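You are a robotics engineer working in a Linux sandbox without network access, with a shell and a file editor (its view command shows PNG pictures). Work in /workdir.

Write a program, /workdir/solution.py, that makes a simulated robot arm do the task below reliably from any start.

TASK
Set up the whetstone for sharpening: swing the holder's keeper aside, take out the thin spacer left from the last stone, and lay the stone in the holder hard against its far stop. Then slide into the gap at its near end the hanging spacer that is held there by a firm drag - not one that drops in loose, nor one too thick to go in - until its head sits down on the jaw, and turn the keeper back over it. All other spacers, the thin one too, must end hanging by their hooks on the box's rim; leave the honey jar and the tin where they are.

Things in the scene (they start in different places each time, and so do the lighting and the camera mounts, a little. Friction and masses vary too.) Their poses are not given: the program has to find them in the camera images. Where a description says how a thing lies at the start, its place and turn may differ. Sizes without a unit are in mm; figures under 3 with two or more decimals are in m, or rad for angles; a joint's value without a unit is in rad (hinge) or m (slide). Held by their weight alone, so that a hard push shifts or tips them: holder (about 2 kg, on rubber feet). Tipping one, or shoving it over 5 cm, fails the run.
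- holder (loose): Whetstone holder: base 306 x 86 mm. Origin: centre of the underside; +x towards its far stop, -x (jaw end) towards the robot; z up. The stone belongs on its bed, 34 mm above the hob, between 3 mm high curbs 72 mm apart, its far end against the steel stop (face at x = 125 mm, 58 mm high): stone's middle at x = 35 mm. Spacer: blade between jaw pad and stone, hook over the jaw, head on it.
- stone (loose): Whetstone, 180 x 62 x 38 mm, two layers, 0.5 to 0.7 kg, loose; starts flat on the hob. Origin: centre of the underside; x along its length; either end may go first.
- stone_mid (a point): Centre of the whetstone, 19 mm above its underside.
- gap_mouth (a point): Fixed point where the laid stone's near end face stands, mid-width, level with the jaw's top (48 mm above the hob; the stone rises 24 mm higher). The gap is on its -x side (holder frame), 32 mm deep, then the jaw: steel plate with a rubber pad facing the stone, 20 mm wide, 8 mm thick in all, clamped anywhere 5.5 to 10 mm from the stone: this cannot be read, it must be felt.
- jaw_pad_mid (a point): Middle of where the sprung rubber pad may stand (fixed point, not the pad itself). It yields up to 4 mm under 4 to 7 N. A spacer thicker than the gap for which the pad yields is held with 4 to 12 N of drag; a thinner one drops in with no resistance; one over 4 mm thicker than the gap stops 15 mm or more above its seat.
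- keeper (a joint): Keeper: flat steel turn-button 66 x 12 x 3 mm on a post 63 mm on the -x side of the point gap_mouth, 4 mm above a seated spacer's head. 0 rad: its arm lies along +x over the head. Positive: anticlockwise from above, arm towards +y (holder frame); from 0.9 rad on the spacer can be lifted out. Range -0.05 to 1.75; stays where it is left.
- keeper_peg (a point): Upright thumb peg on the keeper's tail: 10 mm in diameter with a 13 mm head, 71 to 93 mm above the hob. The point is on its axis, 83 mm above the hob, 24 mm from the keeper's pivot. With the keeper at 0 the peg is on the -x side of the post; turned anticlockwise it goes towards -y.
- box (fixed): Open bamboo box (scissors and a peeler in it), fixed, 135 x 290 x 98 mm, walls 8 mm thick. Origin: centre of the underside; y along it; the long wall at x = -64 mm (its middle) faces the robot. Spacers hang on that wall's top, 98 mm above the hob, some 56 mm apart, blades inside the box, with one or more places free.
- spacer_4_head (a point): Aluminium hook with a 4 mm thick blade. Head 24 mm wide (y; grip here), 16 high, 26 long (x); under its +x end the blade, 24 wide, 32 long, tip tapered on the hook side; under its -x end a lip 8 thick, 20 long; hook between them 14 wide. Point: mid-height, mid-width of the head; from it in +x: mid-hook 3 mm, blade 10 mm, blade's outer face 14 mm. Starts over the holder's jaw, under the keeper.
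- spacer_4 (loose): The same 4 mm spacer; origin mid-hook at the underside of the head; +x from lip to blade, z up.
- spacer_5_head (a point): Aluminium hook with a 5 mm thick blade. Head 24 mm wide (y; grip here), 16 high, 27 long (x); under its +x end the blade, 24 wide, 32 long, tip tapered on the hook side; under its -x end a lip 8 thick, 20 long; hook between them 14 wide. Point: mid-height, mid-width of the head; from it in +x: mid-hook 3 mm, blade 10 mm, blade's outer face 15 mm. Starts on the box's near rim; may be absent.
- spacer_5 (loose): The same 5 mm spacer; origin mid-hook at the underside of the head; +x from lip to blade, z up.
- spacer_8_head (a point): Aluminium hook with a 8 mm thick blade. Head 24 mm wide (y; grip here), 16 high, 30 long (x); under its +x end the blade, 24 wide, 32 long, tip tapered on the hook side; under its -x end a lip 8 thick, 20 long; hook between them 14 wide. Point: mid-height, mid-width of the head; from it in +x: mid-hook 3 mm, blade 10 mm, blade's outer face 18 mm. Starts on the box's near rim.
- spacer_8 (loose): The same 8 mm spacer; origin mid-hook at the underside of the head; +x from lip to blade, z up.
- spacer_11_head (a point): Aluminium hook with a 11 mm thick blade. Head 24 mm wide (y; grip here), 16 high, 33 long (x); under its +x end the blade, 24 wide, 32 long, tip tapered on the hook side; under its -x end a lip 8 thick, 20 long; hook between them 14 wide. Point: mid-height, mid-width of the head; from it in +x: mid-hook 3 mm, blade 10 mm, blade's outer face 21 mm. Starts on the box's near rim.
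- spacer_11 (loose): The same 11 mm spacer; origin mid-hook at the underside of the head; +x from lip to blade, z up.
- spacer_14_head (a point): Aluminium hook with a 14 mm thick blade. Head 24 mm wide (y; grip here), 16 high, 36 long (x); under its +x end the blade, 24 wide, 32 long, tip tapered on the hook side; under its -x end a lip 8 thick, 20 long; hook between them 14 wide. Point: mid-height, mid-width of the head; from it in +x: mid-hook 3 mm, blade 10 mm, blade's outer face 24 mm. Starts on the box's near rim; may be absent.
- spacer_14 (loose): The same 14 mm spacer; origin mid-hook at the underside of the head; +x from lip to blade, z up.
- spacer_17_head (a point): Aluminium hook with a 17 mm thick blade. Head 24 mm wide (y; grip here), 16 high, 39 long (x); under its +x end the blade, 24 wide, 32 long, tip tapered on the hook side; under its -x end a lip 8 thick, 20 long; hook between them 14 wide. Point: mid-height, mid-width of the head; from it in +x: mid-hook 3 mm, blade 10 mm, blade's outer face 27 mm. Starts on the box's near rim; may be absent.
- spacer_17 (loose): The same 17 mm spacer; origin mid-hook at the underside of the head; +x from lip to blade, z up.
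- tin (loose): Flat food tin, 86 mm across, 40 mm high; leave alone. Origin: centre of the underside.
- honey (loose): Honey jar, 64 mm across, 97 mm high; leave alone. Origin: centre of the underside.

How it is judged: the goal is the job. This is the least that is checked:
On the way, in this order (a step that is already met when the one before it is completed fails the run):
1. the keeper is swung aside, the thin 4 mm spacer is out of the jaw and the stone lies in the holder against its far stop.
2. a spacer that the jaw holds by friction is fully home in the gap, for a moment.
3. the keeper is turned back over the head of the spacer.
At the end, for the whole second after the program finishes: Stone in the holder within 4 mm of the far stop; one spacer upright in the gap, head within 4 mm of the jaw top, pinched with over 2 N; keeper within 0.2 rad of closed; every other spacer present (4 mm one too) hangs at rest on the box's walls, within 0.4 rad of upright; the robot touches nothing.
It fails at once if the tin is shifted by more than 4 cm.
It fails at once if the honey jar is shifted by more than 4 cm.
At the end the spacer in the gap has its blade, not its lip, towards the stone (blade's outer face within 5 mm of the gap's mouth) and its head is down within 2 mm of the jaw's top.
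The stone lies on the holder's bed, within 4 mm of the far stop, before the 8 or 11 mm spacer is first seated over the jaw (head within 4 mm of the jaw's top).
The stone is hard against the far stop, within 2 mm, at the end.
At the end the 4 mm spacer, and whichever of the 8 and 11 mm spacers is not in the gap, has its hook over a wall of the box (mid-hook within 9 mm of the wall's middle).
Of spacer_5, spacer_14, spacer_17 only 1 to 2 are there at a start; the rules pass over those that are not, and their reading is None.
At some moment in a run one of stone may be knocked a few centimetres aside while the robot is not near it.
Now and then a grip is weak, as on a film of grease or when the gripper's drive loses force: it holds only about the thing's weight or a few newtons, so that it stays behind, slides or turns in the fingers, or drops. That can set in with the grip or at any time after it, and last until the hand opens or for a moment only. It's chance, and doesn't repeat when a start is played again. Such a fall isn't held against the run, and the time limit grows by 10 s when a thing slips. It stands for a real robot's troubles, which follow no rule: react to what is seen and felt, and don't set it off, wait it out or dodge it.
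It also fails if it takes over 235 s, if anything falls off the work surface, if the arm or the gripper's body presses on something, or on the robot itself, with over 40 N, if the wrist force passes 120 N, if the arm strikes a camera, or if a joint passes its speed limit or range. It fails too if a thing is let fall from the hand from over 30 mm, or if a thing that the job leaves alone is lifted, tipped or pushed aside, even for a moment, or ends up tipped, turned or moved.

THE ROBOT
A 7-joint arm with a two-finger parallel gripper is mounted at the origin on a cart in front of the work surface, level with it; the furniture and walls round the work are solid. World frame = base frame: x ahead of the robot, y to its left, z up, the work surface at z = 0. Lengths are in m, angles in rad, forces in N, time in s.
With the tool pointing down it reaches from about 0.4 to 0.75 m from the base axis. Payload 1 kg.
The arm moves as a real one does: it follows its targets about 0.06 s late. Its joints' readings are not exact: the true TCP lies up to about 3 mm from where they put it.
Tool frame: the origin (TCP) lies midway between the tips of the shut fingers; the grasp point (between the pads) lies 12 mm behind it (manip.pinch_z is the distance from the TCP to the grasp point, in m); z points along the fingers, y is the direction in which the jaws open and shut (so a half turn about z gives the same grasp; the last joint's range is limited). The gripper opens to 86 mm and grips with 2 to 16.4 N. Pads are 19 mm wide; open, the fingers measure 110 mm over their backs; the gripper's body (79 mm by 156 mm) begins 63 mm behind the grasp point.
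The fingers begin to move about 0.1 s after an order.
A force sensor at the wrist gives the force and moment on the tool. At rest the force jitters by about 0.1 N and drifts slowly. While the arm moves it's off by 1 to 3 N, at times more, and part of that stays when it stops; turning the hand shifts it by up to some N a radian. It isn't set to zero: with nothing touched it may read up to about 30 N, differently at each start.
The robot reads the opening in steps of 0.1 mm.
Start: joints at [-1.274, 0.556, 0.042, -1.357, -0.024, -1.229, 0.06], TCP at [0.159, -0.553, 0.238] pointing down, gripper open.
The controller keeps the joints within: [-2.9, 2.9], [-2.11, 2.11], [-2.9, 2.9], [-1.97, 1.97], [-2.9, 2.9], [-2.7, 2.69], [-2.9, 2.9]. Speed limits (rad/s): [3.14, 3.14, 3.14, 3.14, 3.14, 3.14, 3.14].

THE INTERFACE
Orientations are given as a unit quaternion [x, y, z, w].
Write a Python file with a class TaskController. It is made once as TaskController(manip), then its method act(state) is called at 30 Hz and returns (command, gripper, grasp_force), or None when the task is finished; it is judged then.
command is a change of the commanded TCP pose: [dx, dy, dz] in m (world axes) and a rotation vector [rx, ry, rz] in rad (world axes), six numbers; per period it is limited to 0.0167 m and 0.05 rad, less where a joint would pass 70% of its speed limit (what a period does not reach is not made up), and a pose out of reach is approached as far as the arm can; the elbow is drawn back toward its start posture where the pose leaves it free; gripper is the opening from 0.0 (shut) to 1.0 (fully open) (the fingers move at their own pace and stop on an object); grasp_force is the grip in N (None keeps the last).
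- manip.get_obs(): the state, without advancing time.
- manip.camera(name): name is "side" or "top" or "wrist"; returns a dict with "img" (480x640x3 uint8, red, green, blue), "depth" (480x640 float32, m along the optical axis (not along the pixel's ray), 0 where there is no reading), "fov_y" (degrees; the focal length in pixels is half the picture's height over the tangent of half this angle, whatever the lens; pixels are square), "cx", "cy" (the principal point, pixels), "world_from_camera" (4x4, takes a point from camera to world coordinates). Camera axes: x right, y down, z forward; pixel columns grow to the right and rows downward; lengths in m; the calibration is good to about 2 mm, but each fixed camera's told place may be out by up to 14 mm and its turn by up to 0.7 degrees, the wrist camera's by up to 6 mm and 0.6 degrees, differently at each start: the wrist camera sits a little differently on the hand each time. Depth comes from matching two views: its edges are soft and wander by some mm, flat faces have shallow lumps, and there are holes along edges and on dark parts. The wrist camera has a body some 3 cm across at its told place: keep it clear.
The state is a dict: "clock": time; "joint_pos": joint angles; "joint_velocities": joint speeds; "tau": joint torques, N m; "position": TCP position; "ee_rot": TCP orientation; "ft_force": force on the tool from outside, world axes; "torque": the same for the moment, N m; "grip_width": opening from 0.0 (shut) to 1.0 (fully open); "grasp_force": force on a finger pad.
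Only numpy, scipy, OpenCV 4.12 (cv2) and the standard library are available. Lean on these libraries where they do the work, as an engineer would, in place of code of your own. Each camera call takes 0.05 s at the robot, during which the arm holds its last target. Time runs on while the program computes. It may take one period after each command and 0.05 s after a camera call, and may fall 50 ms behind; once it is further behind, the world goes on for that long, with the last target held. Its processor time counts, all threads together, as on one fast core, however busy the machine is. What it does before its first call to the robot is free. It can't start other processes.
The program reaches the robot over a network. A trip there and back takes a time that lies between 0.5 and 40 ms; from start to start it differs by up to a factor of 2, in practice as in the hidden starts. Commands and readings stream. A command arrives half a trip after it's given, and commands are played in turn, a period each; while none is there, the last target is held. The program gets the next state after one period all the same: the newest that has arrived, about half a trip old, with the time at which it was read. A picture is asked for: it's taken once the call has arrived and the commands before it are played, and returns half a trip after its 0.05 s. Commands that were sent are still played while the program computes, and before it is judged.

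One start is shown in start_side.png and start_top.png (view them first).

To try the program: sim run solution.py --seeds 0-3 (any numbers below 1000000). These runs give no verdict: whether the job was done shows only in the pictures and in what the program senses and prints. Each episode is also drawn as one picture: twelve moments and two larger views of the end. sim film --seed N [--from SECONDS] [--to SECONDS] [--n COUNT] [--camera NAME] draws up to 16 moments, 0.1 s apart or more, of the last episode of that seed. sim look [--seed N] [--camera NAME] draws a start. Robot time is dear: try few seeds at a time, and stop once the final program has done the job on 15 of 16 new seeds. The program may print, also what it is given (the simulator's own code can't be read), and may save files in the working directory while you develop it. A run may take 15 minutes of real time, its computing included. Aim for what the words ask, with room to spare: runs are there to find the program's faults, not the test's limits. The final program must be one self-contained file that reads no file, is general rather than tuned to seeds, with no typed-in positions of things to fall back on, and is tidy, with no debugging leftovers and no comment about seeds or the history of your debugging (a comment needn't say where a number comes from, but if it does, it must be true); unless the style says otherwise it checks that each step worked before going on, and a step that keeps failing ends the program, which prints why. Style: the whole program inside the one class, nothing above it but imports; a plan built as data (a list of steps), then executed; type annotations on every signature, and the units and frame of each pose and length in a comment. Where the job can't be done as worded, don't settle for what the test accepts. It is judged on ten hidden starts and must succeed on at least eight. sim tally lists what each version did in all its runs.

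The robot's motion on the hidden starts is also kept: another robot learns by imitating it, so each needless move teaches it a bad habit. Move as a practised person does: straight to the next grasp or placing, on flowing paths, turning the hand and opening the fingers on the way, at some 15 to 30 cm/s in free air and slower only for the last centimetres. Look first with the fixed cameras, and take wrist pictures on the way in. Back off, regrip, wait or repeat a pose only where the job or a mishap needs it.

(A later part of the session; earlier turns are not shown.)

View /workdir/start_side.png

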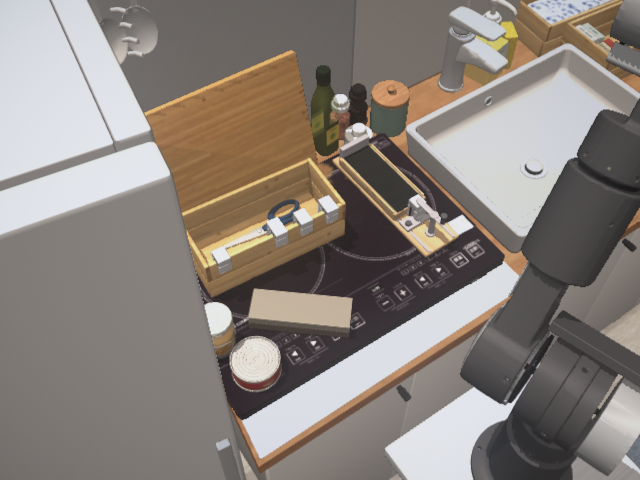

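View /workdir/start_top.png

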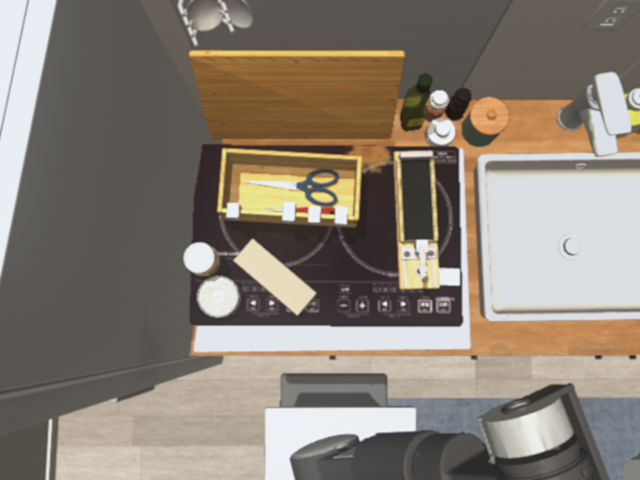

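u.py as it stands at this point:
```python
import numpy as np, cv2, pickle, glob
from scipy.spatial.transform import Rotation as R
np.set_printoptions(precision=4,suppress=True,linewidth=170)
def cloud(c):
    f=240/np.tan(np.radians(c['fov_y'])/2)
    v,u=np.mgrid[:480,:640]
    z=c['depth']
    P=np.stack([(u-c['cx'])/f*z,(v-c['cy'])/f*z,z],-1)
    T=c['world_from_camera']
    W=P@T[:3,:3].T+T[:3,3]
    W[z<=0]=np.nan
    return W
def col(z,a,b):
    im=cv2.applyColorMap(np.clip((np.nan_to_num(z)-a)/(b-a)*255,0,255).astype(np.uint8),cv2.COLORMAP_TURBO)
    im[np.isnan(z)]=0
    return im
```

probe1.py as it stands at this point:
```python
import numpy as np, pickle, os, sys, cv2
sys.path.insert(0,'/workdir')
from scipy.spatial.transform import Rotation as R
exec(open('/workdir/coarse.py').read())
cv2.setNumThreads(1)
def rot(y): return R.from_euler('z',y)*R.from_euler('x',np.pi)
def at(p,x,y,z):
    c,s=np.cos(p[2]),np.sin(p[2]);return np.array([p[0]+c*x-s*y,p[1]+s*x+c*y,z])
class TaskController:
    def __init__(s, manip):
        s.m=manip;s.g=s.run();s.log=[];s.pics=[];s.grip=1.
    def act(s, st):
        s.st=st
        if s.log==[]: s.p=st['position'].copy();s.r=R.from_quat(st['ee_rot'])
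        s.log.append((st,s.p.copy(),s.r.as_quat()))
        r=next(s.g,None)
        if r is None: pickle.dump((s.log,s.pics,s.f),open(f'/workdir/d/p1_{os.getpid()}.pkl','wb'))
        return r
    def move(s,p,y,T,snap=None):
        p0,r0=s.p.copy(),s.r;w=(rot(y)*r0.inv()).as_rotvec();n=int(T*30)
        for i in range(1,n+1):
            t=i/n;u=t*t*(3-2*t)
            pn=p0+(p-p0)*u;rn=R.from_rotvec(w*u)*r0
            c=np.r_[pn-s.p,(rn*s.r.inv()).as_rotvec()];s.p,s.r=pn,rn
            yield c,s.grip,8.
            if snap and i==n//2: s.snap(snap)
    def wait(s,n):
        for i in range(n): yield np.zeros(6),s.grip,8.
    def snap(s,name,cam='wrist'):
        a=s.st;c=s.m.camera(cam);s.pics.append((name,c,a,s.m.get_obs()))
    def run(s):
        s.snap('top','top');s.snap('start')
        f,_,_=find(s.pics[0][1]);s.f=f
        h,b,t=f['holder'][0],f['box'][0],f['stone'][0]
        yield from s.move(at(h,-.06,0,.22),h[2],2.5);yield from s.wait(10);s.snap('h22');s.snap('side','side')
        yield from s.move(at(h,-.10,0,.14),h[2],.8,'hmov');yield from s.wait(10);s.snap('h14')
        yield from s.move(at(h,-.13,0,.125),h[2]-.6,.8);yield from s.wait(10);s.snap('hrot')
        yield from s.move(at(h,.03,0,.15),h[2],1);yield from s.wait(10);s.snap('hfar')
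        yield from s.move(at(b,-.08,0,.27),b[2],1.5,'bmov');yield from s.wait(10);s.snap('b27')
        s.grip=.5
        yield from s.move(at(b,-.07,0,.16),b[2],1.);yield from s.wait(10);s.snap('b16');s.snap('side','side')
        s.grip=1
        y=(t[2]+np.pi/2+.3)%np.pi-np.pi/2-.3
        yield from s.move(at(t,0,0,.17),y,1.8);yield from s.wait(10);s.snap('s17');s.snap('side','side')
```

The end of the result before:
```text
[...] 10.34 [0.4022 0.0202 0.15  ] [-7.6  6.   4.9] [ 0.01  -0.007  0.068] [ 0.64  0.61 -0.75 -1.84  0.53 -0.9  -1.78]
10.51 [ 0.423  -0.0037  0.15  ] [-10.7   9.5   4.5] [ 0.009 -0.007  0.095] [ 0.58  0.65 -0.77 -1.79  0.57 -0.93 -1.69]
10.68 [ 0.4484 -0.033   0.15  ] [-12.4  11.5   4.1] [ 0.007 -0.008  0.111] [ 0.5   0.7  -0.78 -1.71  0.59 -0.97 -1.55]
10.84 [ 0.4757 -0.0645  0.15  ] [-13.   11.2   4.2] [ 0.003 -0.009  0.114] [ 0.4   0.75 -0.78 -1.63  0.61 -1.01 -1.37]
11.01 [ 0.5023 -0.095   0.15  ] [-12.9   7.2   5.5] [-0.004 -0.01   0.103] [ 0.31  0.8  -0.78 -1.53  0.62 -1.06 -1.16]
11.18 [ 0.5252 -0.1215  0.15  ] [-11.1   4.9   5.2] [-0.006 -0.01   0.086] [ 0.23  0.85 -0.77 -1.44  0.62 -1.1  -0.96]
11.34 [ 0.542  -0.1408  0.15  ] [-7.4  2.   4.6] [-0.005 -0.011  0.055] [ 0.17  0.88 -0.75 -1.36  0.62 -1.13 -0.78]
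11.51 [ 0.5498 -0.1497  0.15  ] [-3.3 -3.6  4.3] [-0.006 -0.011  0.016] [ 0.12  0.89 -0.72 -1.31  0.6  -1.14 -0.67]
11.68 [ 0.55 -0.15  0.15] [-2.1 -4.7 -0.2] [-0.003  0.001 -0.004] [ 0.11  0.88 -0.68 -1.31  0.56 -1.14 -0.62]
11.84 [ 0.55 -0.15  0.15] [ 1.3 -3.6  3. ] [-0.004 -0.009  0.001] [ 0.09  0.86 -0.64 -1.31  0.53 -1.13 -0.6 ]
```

```bash
cd /workdir; cat >> u.py <<'E'
import itertools
from scipy.optimize import least_squares
def tool(st):
    T=np.eye(4);T[:3,:3]=R.from_quat(st['ee_rot']).as_matrix();T[:3,3]=st['position'];return T
def calib(c,st):
    T=np.linalg.inv(tool(st))@c['world_from_camera']
    ang=np.arange(24)*np.pi/12;N=np.c_[np.cos(ang),np.sin(ang)]
    im=c['img'].astype(np.float32);near=cv2.dilate(((c['depth']>0)&(c['depth']<.2)).astype(np.uint8),np.ones((7,7)))
    m=((im[...,2]<.62*im[...,0])&(near>0)).astype(np.uint8);m=cv2.morphologyEx(m,cv2.MORPH_OPEN,np.ones((5,5)))
    n,l,s,ce=cv2.connectedComponentsWithStats(m);ids=1+np.argsort(-s[1:,4])[:2];ids=ids[np.argsort(ce[ids,0])]
    S=[(np.argwhere(l==i)[:,::-1]@N.T).max(0)+.5 for i in ids]
    dim=np.array([8.67,43,45.95,-27.4,-2.2])/1000
    def res(x):
        f=240/np.tan(np.radians(c['fov_y'])/2);o=[]
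        for sgn,s in zip((-1,1),S):
            B=np.array(list(itertools.product((-dim[0],dim[0]),(sgn*dim[1],sgn*dim[2]),(dim[3],dim[4]))))
            p=(B-T[:3,3]-x[:3])@(R.from_rotvec([0,0,x[3]]).as_matrix()@T[:3,:3])
            o.append(((p[:,:2]/p[:,2:]*f+[c['cx'],c['cy']])@N.T).max(0)-s)
        return np.ravel(o)
    x=least_squares(res,np.zeros(4),loss='soft_l1',x_scale=.001).x
    T2=T.copy();T2[:3,3]+=x[:3];T2[:3,:3]=R.from_rotvec([0,0,x[3]]).as_matrix()@T[:3,:3]
    return np.linalg.inv(T)@T2,np.linalg.inv(T)[:3,3]
def fix(c,K,tip):
    T=c['world_from_camera']@K;tip=(c['world_from_camera']@np.r_[tip,1])[:3]
    P=cloud(dict(c,world_from_camera=T))[::4,::4].reshape(-1,3);P=P[abs(P[:,2])<.012]
    A=np.c_[P[:,:2]-tip[:2],np.ones(len(P))];h,e=np.histogram(P[:,2],12);k=np.array([0,0,e[h.argmax()]+.001])
    for tol in(.004,.002,.0015,.001):
        m=abs(A@k-P[:,2])<tol;k=np.linalg.lstsq(A[m],P[m,2],rcond=None)[0]
    r=R.from_rotvec([-k[1],k[0],0]).as_matrix();T[:3,:3]=r@T[:3,:3];T[:3,3]=r@(T[:3,3]-tip)+tip;T[2,3]-=k[2]
    return dict(c,world_from_camera=T),k,m.sum(),np.std((A@k-P[:,2])[m])
def proj(c,P):
    T=c['world_from_camera'];p=(P-T[:3,3])@T[:3,:3];f=240/np.tan(np.radians(c['fov_y'])/2)
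    return (p[...,:2]/p[...,2:]*f+[c['cx'],c['cy']]).astype(np.float32)
def ortho(c,pose,z,xr,yr,s=.00025):
    y,x=np.meshgrid(np.arange(*yr,s),np.arange(*xr,s),indexing='ij');co,si=np.cos(pose[2]),np.sin(pose[2])
    uv=proj(c,np.stack([pose[0]+co*x-si*y,pose[1]+si*x+co*y,0*x+z],-1))
    return cv2.remap(c['img'],uv,None,cv2.INTER_LINEAR)[...,::-1].copy()
E
cat > v4.py <<'E'
from u import *
rows=[]
for f in sorted(glob.glob('d/p1_*')):
    log,pics,fd=pickle.load(open(f,'rb'))
    K,tip=calib(pics[1][1],pics[1][2]);h=fd['holder'][0]
    for n,c,a,b in pics[2:]:
        if n=='side': continue
        c,k,cnt,sd=fix(c,K,tip);print(n,k*1000,cnt,round(sd*1000,2),end=' ')
        W=cloud(c);co,si=np.cos(h[2]),np.sin(h[2]);d=W[...,:2]-h[:2];x=d@[co,si];y=d@[-si,co];z=W[...,2]
        if n[0]=='h':
            print([np.round(np.nanmedian(z[(x>a)&(x<b)&(abs(y)<w)&(z>lo)&(z<hi)])*1000,1) for a,b,w,lo,hi in[(-.03,.1,.015,0,.05),(-.14,-.1,.03,.005,.025),(-.13,-.09,.02,.06,.08),(-.2,-.1,.02,.088,.1)]])
            if n in('h22','hmov','hrot','hfar') and len(rows)<4:
                im=ortho(c,h,.034,(-.2,.17),(-.05,.05));im[:,::40]//=2;im[::40]//=2;rows.append(im)
        elif n[0]=='b': print(np.nanmedian(z[(z>.108)&(z<.12)]))
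        else: print(np.nanmedian(z[(z>.034)&(z<.042)]))
cv2.imwrite('o.png',np.vstack(rows))
E
python3 v4.py 2>/dev/null
```

View /workdir/o.png

```text
h22 [-3.5376 12.4327  0.4022] 5223 0.52 [np.float64(34.7), np.float64(14.8), np.float64(71.3), np.float64(92.8)]
hmov [-3.6573 12.2652  0.3753] 5862 0.52 [np.float64(34.8), np.float64(14.9), np.float64(71.4), np.float64(93.0)]
h14 [-4.007  12.1417  0.3912] 6874 0.51 [np.float64(34.7), np.float64(14.8), np.float64(71.4), np.float64(93.2)]
hrot [ 1.4164 10.8403  0.3713] 6643 0.5 [np.float64(34.7), np.float64(14.8), np.float64(71.5), np.float64(93.5)]
hfar [-1.8703 13.2857  0.3185] 6309 0.52 [np.float64(34.6), np.float64(15.1), np.float64(69.8), np.float64(nan)]
bmov [-4.335  12.1331  0.4249] 5802 0.51 0.11339533840393846
b27 [-5.831  10.3075  0.4496] 3565 0.54 0.11337011896122023
b16 [-5.2846 10.8707  7.2525] 3356 0.52 0.10820207729255209
s17 [-11.8665   6.9724   0.3679] 6551 0.51 0.03780854579436327
h22 [-6.1986  5.4981  0.4534] 4841 0.53 [np.float64(34.8), np.float64(14.5), np.float64(71.6), np.float64(93.0)]
hmov [-6.0002  5.3808  0.4532] 5359 0.52 [np.float64(34.7), np.float64(14.6), np.float64(71.7), np.float64(93.2)]
h14 [-6.1198  5.6342  0.4114] 6033 0.51 [np.float64(34.8), np.float64(14.6), np.float64(71.6), np.float64(93.3)]
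hrot [-3.5799  6.6858  0.3942] 5448 0.51 [np.float64(34.7), np.float64(14.6), np.float64(71.8), np.float64(93.3)]
hfar [-5.9143  6.7736  0.2611] 6142 0.51 [np.float64(34.7), np.float64(14.7), np.float64(71.8), np.float64(nan)]
bmov [-6.2742  5.736   0.4719] 5723 0.52 0.11335094973295179
b27 [-6.355   4.2007  0.5399] 3963 0.54 0.11333852631958452
b16 [-6.8454  4.2574  0.3153] 4056 0.51 0.11353431733546822
s17 [-1.4369  3.9854  0.4089] 6506 0.51 0.037991559894943155
```

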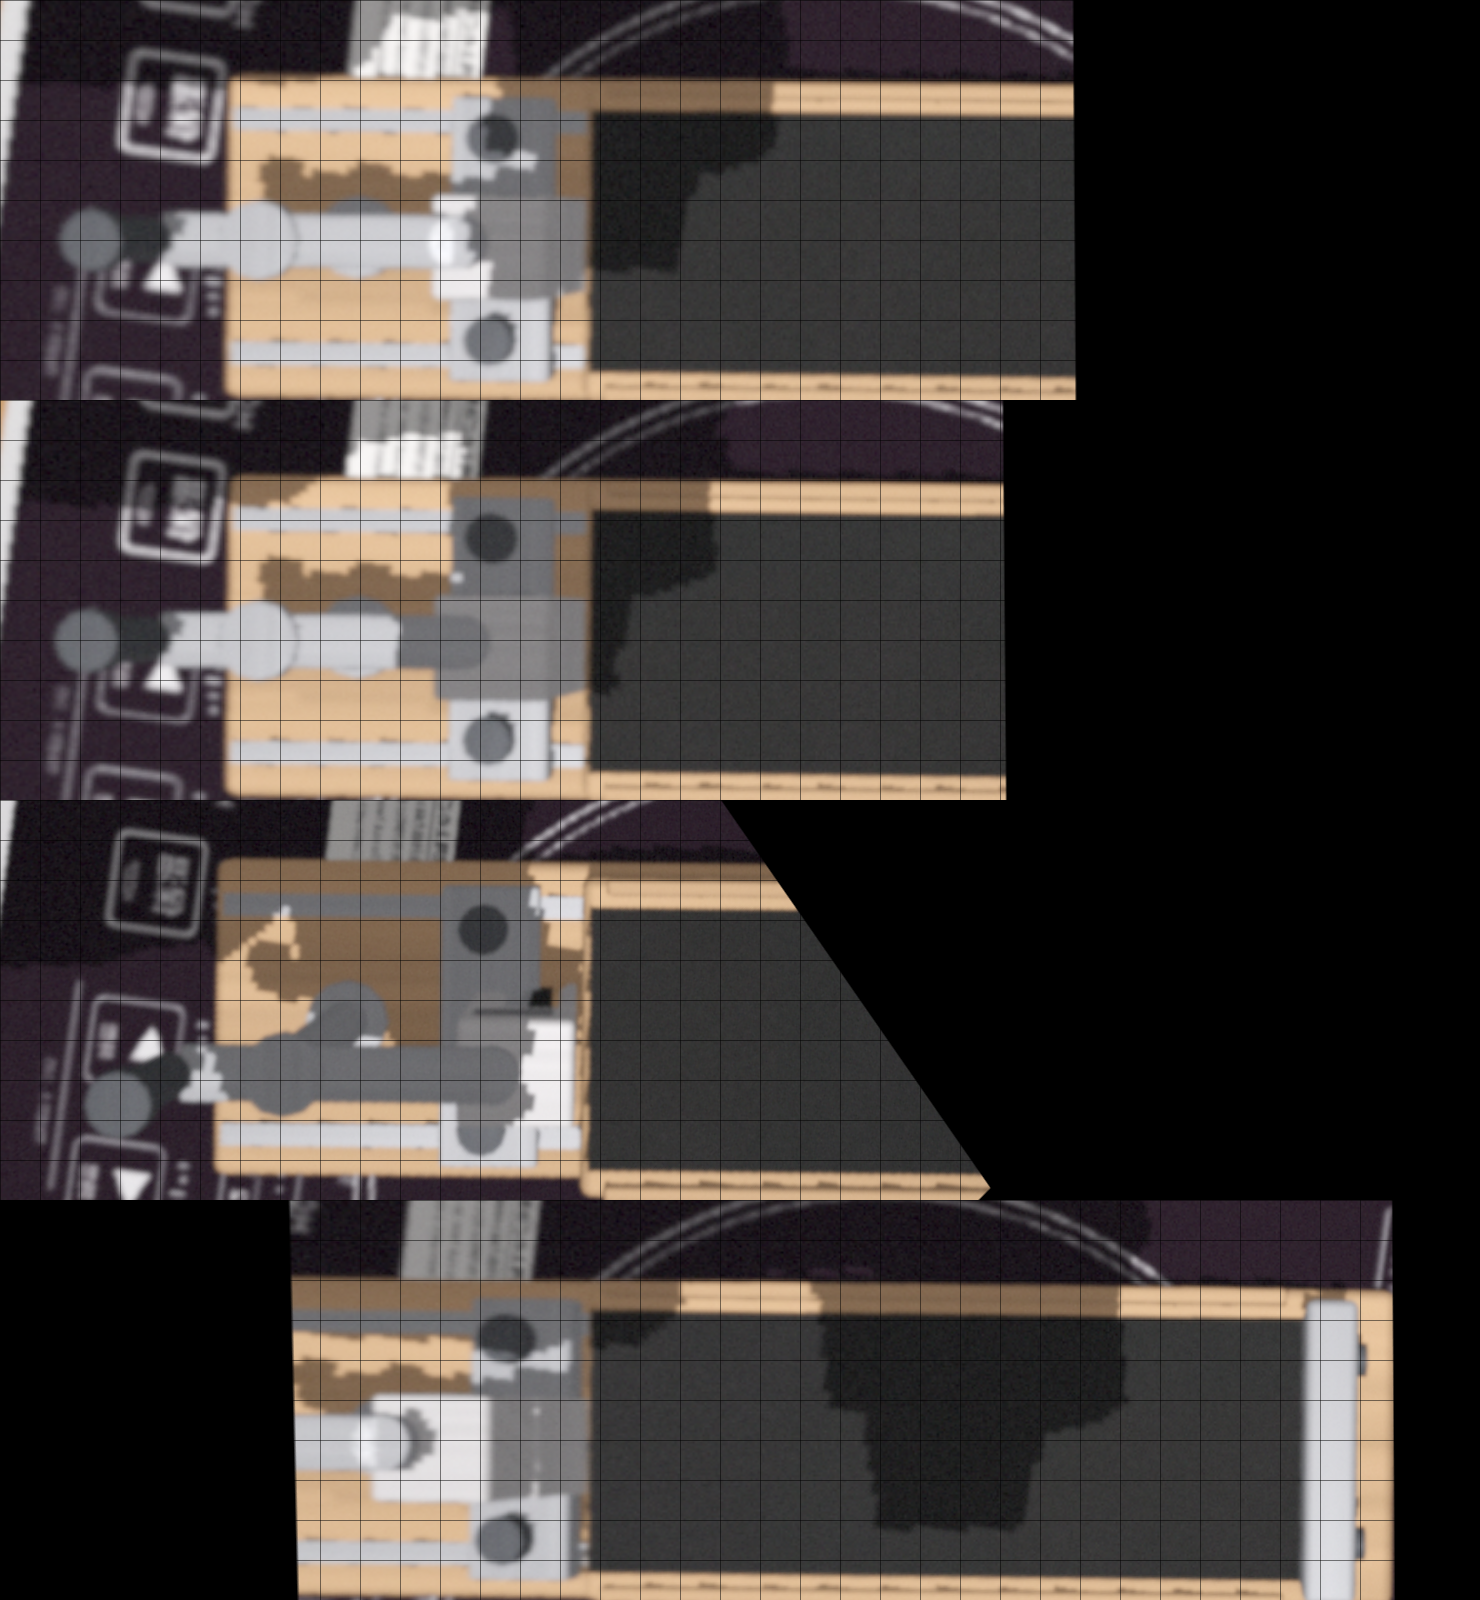

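```bash
cd /workdir; python3 - <<'E'
s=open('probe1.py').read()
s=s[:s.index("        s.snap('top','top')")]+'''
        s.f=0
        yield from s.move(np.array([.55,-.2,.35]),-.3,1.8)
        global rot
        rot=lambda y: R.from_euler('y',-1.45)*R.from_euler('x',np.pi)
        yield from s.move(np.array([.72,-.1,.75]),0,2.5);yield from s.wait(8);s.snap('a','top');s.snap('a','side')
'''
open('probe3.py','w').write(s.replace('p1_','p3_'))
E
sim run probe3.py --seeds 2; python3 - <<'E'
from u import *
log,pics,fd=pickle.load(open(glob.glob('d/p3_*')[0],'rb'))
_,c,st,_=pics[0];T=tool(st);print(T)
c2=dict(c,world_from_camera=np.linalg.inv(T)@c['world_from_camera'])
im=ortho(c2,[0,0,0],0,(0,1e-3),(0,1e-3))
y,z=np.meshgrid(np.arange(-.12,.12,.00025),np.arange(.02,-.2,-.00025))
im=cv2.remap(c['img'],proj(c2,np.stack([0*y+.015,y,z],-1)),None,cv2.INTER_CUBIC)[...,::-1].copy();im[::80]=255;im[:,::80]=255
cv2.imwrite('o.png',np.hstack([im,cv2.resize(c['img'][...,::-1],(1173,880))]))
E
```

View /workdir/o.png

```text
seed 2: ran (6.02 s)
  peaks (forces smoothed over 0.04 s; joint_speed as a share of its limit): {'wrist_N': 1.3, 'joint_speed': 0.24}
seed 2 drawn, picture: /workdir/pics/film_20_2.png
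1 run
[[ 0.1126  0.0012  0.9936  0.7197]
 [-0.0001 -1.      0.0012 -0.1017]
 [ 0.9936 -0.0003 -0.1126  0.7532]
 [ 0.      0.      0.      1.    ]]
```

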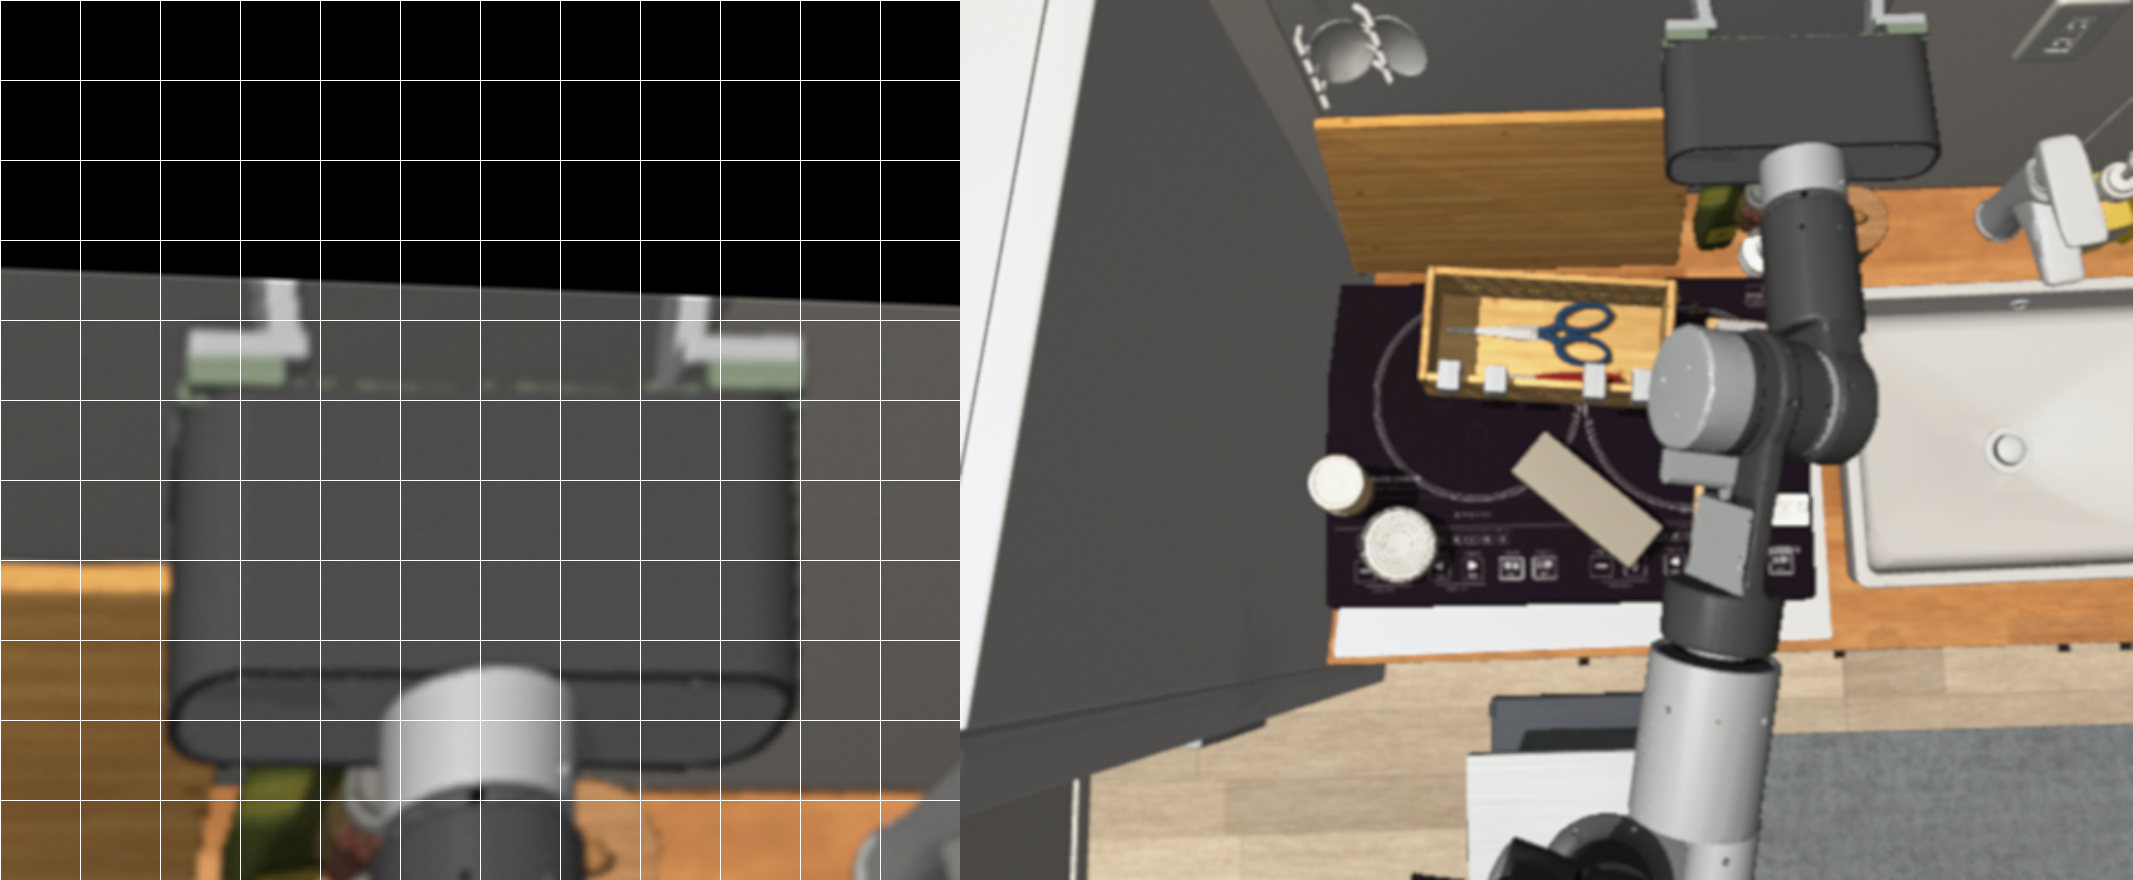

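```bash
cd /workdir; cat > v5.py <<'E'
from u import *
rows=[];prof=[]
for f in sorted(glob.glob('d/p1_*')):
    log,pics,fd=pickle.load(open(f,'rb'))
    K,tip=calib(pics[1][1],pics[1][2]);h=fd['box'][0]
    for n,c,a,b in pics[2:]:
        if n not in('b27',): continue
        c,k,cnt,sd=fix(c,K,tip)
        W=cloud(c);m=(W[...,2]>.03)&(W[...,1]>.31)&(W[...,0]>.5);print('fridge',np.percentile(W[m][:,1],[10,50,90]))
        co,si=np.cos(h[2]),np.sin(h[2]);d=W[...,:2]-h[:2];x=d@[co,si];y=d@[-si,co];z=W[...,2]
        im=ortho(c,h,.114,(-.1,-.02),(-.16,.16));im[:,::40]//=2;rows.append(im.transpose(1,0,2))
        ys=y[(z>.108)&(z<.12)&(abs(x+.06)<.03)&(abs(y)<.14)];hh,e=np.histogram(ys,np.arange(-.14,.14,.004))
        from scipy import ndimage
        l,nn=ndimage.label(hh>20);pr=np.full((400,1280,3),255,np.uint8)
        for i in range(nn):
            yc=np.average(e[:-1][l==i+1]+.002,weights=hh[l==i+1]);print(yc)
            m=(abs(y-yc)<.008)&(z>.055)&(abs(x+.06)<.03)
            for a,b in zip(x[m],z[m]): cv2.circle(pr,(int(i*320+(a+.095)*5000),int((.125-b)*5000)),1,(0,0,0))
        rows.append(pr)
    log,pics,fd=pickle.load(open(f,'rb'));c,k,_,_=fix(pics[2][1],K,tip)
cv2.imwrite('o.png',np.vstack(rows))
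d=pickle.load(open(sorted(glob.glob('d/p0_*'))[0],'rb'));W=cloud(d['side']);m=(W[...,1]>.3)&(W[...,1]<.6)&(W[...,2]>.3)&(W[...,0]<.9)
print(np.percentile(W[m],[1,10,50,99],axis=0))
E
python3 v5.py 2>/dev/null
```

View /workdir/o.png

```text
fridge [0.3188 0.3267 0.3356]
-0.09700162778079216
-0.0449330872173511
0.1231827435773148
fridge [0.3193 0.3275 0.3358]
-0.10574389438943893
0.006712627986348238
0.11618338461538484
[[0.2022 0.3738 0.3146]
 [0.2061 0.3979 0.4128]
 [0.2201 0.4587 0.6807]
 [0.4273 0.5905 0.762 ]]
```

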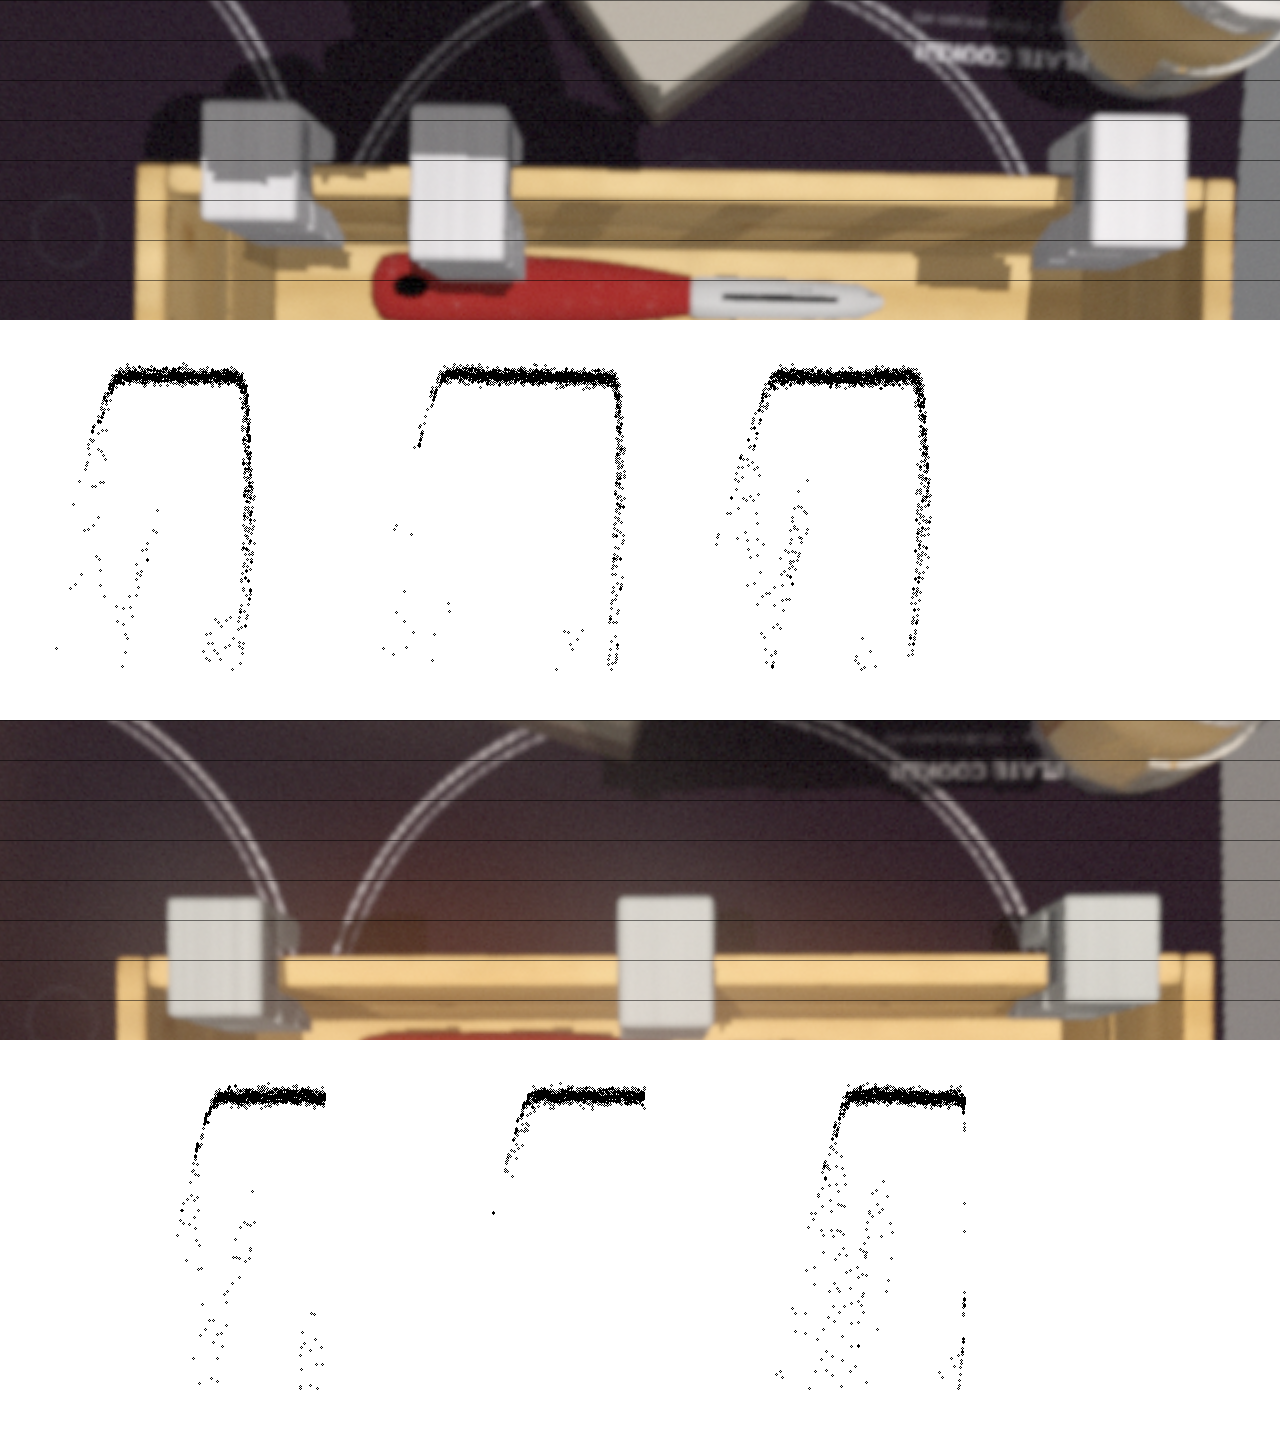

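```bash
cd /workdir; cat > v6.py <<'E'
from u import *
rows=[]
for f in sorted(glob.glob('d/p1_*')):
    log,pics,fd=pickle.load(open(f,'rb'))
    K,tip=calib(pics[1][1],pics[1][2]);h=fd['holder'][0].copy()
    P={n:fix(c,K,tip)[0] for n,c,a,b in pics[2:] if n[0]=='h'}
    def e(c,z,x0,x1,y0,y1,ax):
        im=np.log(ortho(c,h,z,(x0,x1),(y0,y1),.0001).astype(np.float32)+15)
        p=np.median(im,axis=ax);g=np.linalg.norm(p[8:]-p[:-8],axis=1);g=np.convolve(g,np.ones(5),'same')
        return round(((x0,y0)[ax]+(g.argmax()+4)*.0001)*1000,2)
    for it in range(2):
        c=P['hfar'];r=.008 if it==0 else .003
        a=[e(c,.0345,x,x+.03,s*.0325-r,s*.0325+r,1) for x in(-.04,.08) for s in(1,-1)]
        da=(a[2]+a[3]-a[0]-a[1])/2/120;dy=((a[0]+a[1])/2+25*da)/1000
        if it==0 and abs(a[0]-a[1]-65)>3: print('bad')
        h[2]+=da;h[:2]+=dy*np.array([-np.sin(h[2]),np.cos(h[2])])
    print(a)
    print('stopface',e(c,.058,.105,.129,-.02,.02,0),e(c,.0345,.105,.129,-.02,.02,0),'stop back',e(c,.058,.129,.14,-.012,.012,0),'matnear',e(c,.0345,-.066,-.048,.016,.03,0))
    for n in('h22','h14'):
        c=P[n];W=cloud(c);co,si=np.cos(h[2]),np.sin(h[2]);d=W[...,:2]-h[:2];x=d@[co,si];y=d@[-si,co];z=W[...,2]
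        m=(z>.089)&(z<.097)&(abs(y)<.015)&(abs(x+.14)<.03)
        print('matnear',e(c,.0345,-.066,-.048,.016,.03,0),'basenear',e(c,.0145,-.165,-.145,.016,.038,0),'sides',e(c,.0145,-.145,-.11,.038,.048,1),e(c,.0145,-.145,-.11,-.048,-.038,1),'peg',np.median(x[m]),np.median(y[m]),e(c,.093,np.median(x[m])-.01,np.median(x[m])-.004,-.002,.002,0))
    rows.append(np.hstack([ortho(P['hfar'],h,.058,(.09,.16),(-.05,.05)),ortho(P['h14'],h,.071,(-.17,-.04),(-.05,.05)),ortho(P['h14'],h,.093,(-.17,-.1),(-.05,.05)),ortho(P['hrot'],h,.048,(-.12,-.04),(-.05,.05))]));rows[-1][:,::40]//=2
cv2.imwrite('o.png',np.vstack(rows))
E
python3 v6.py
```

View /workdir/o.png

```text
bad
[np.float64(34.8), np.float64(-30.1), np.float64(31.9), np.float64(-34.0)]
stopface 125.2 125.5 stop back 136.4 matnear -51.7
matnear -51.5 basenear -153.3 sides 43.6 -39.4 peg -0.13832433450334228 0.009267278233909132 -147.32
matnear -52.0 basenear -153.4 sides 43.5 -40.3 peg -0.13937312518634817 0.00906850164609305 -144.77
[np.float64(32.7), np.float64(-32.1), np.float64(32.4), np.float64(-32.5)]
stopface 113.0 112.9 stop back 133.9 matnear -57.8
matnear -49.8 basenear -163.4 sides 43.1 -42.9 peg -0.11784088485021758 0.0006589393802046924 -125.04
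matnear -50.9 basenear -164.1 sides 42.7 -42.3 peg -0.11786697699883623 0.00032707827457308976 -125.87
```

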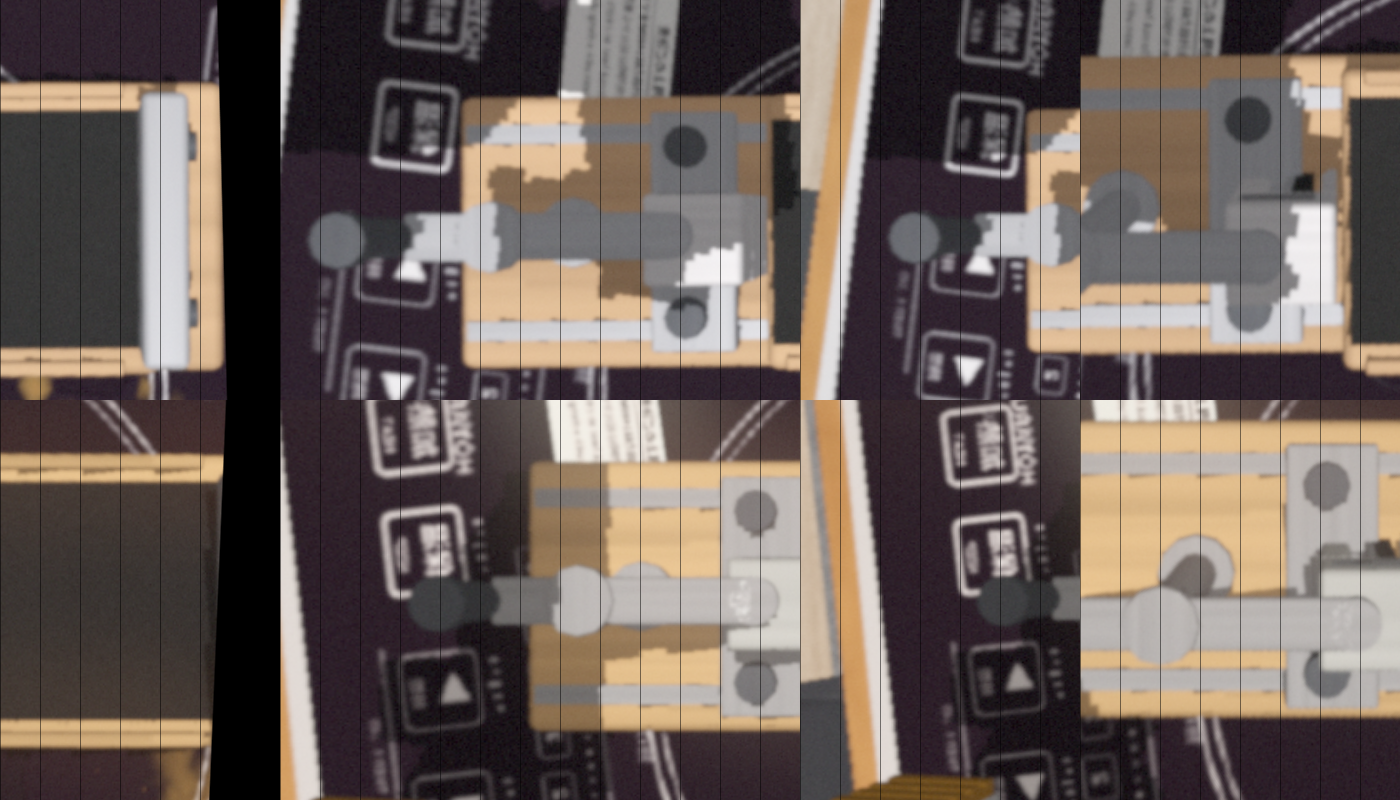

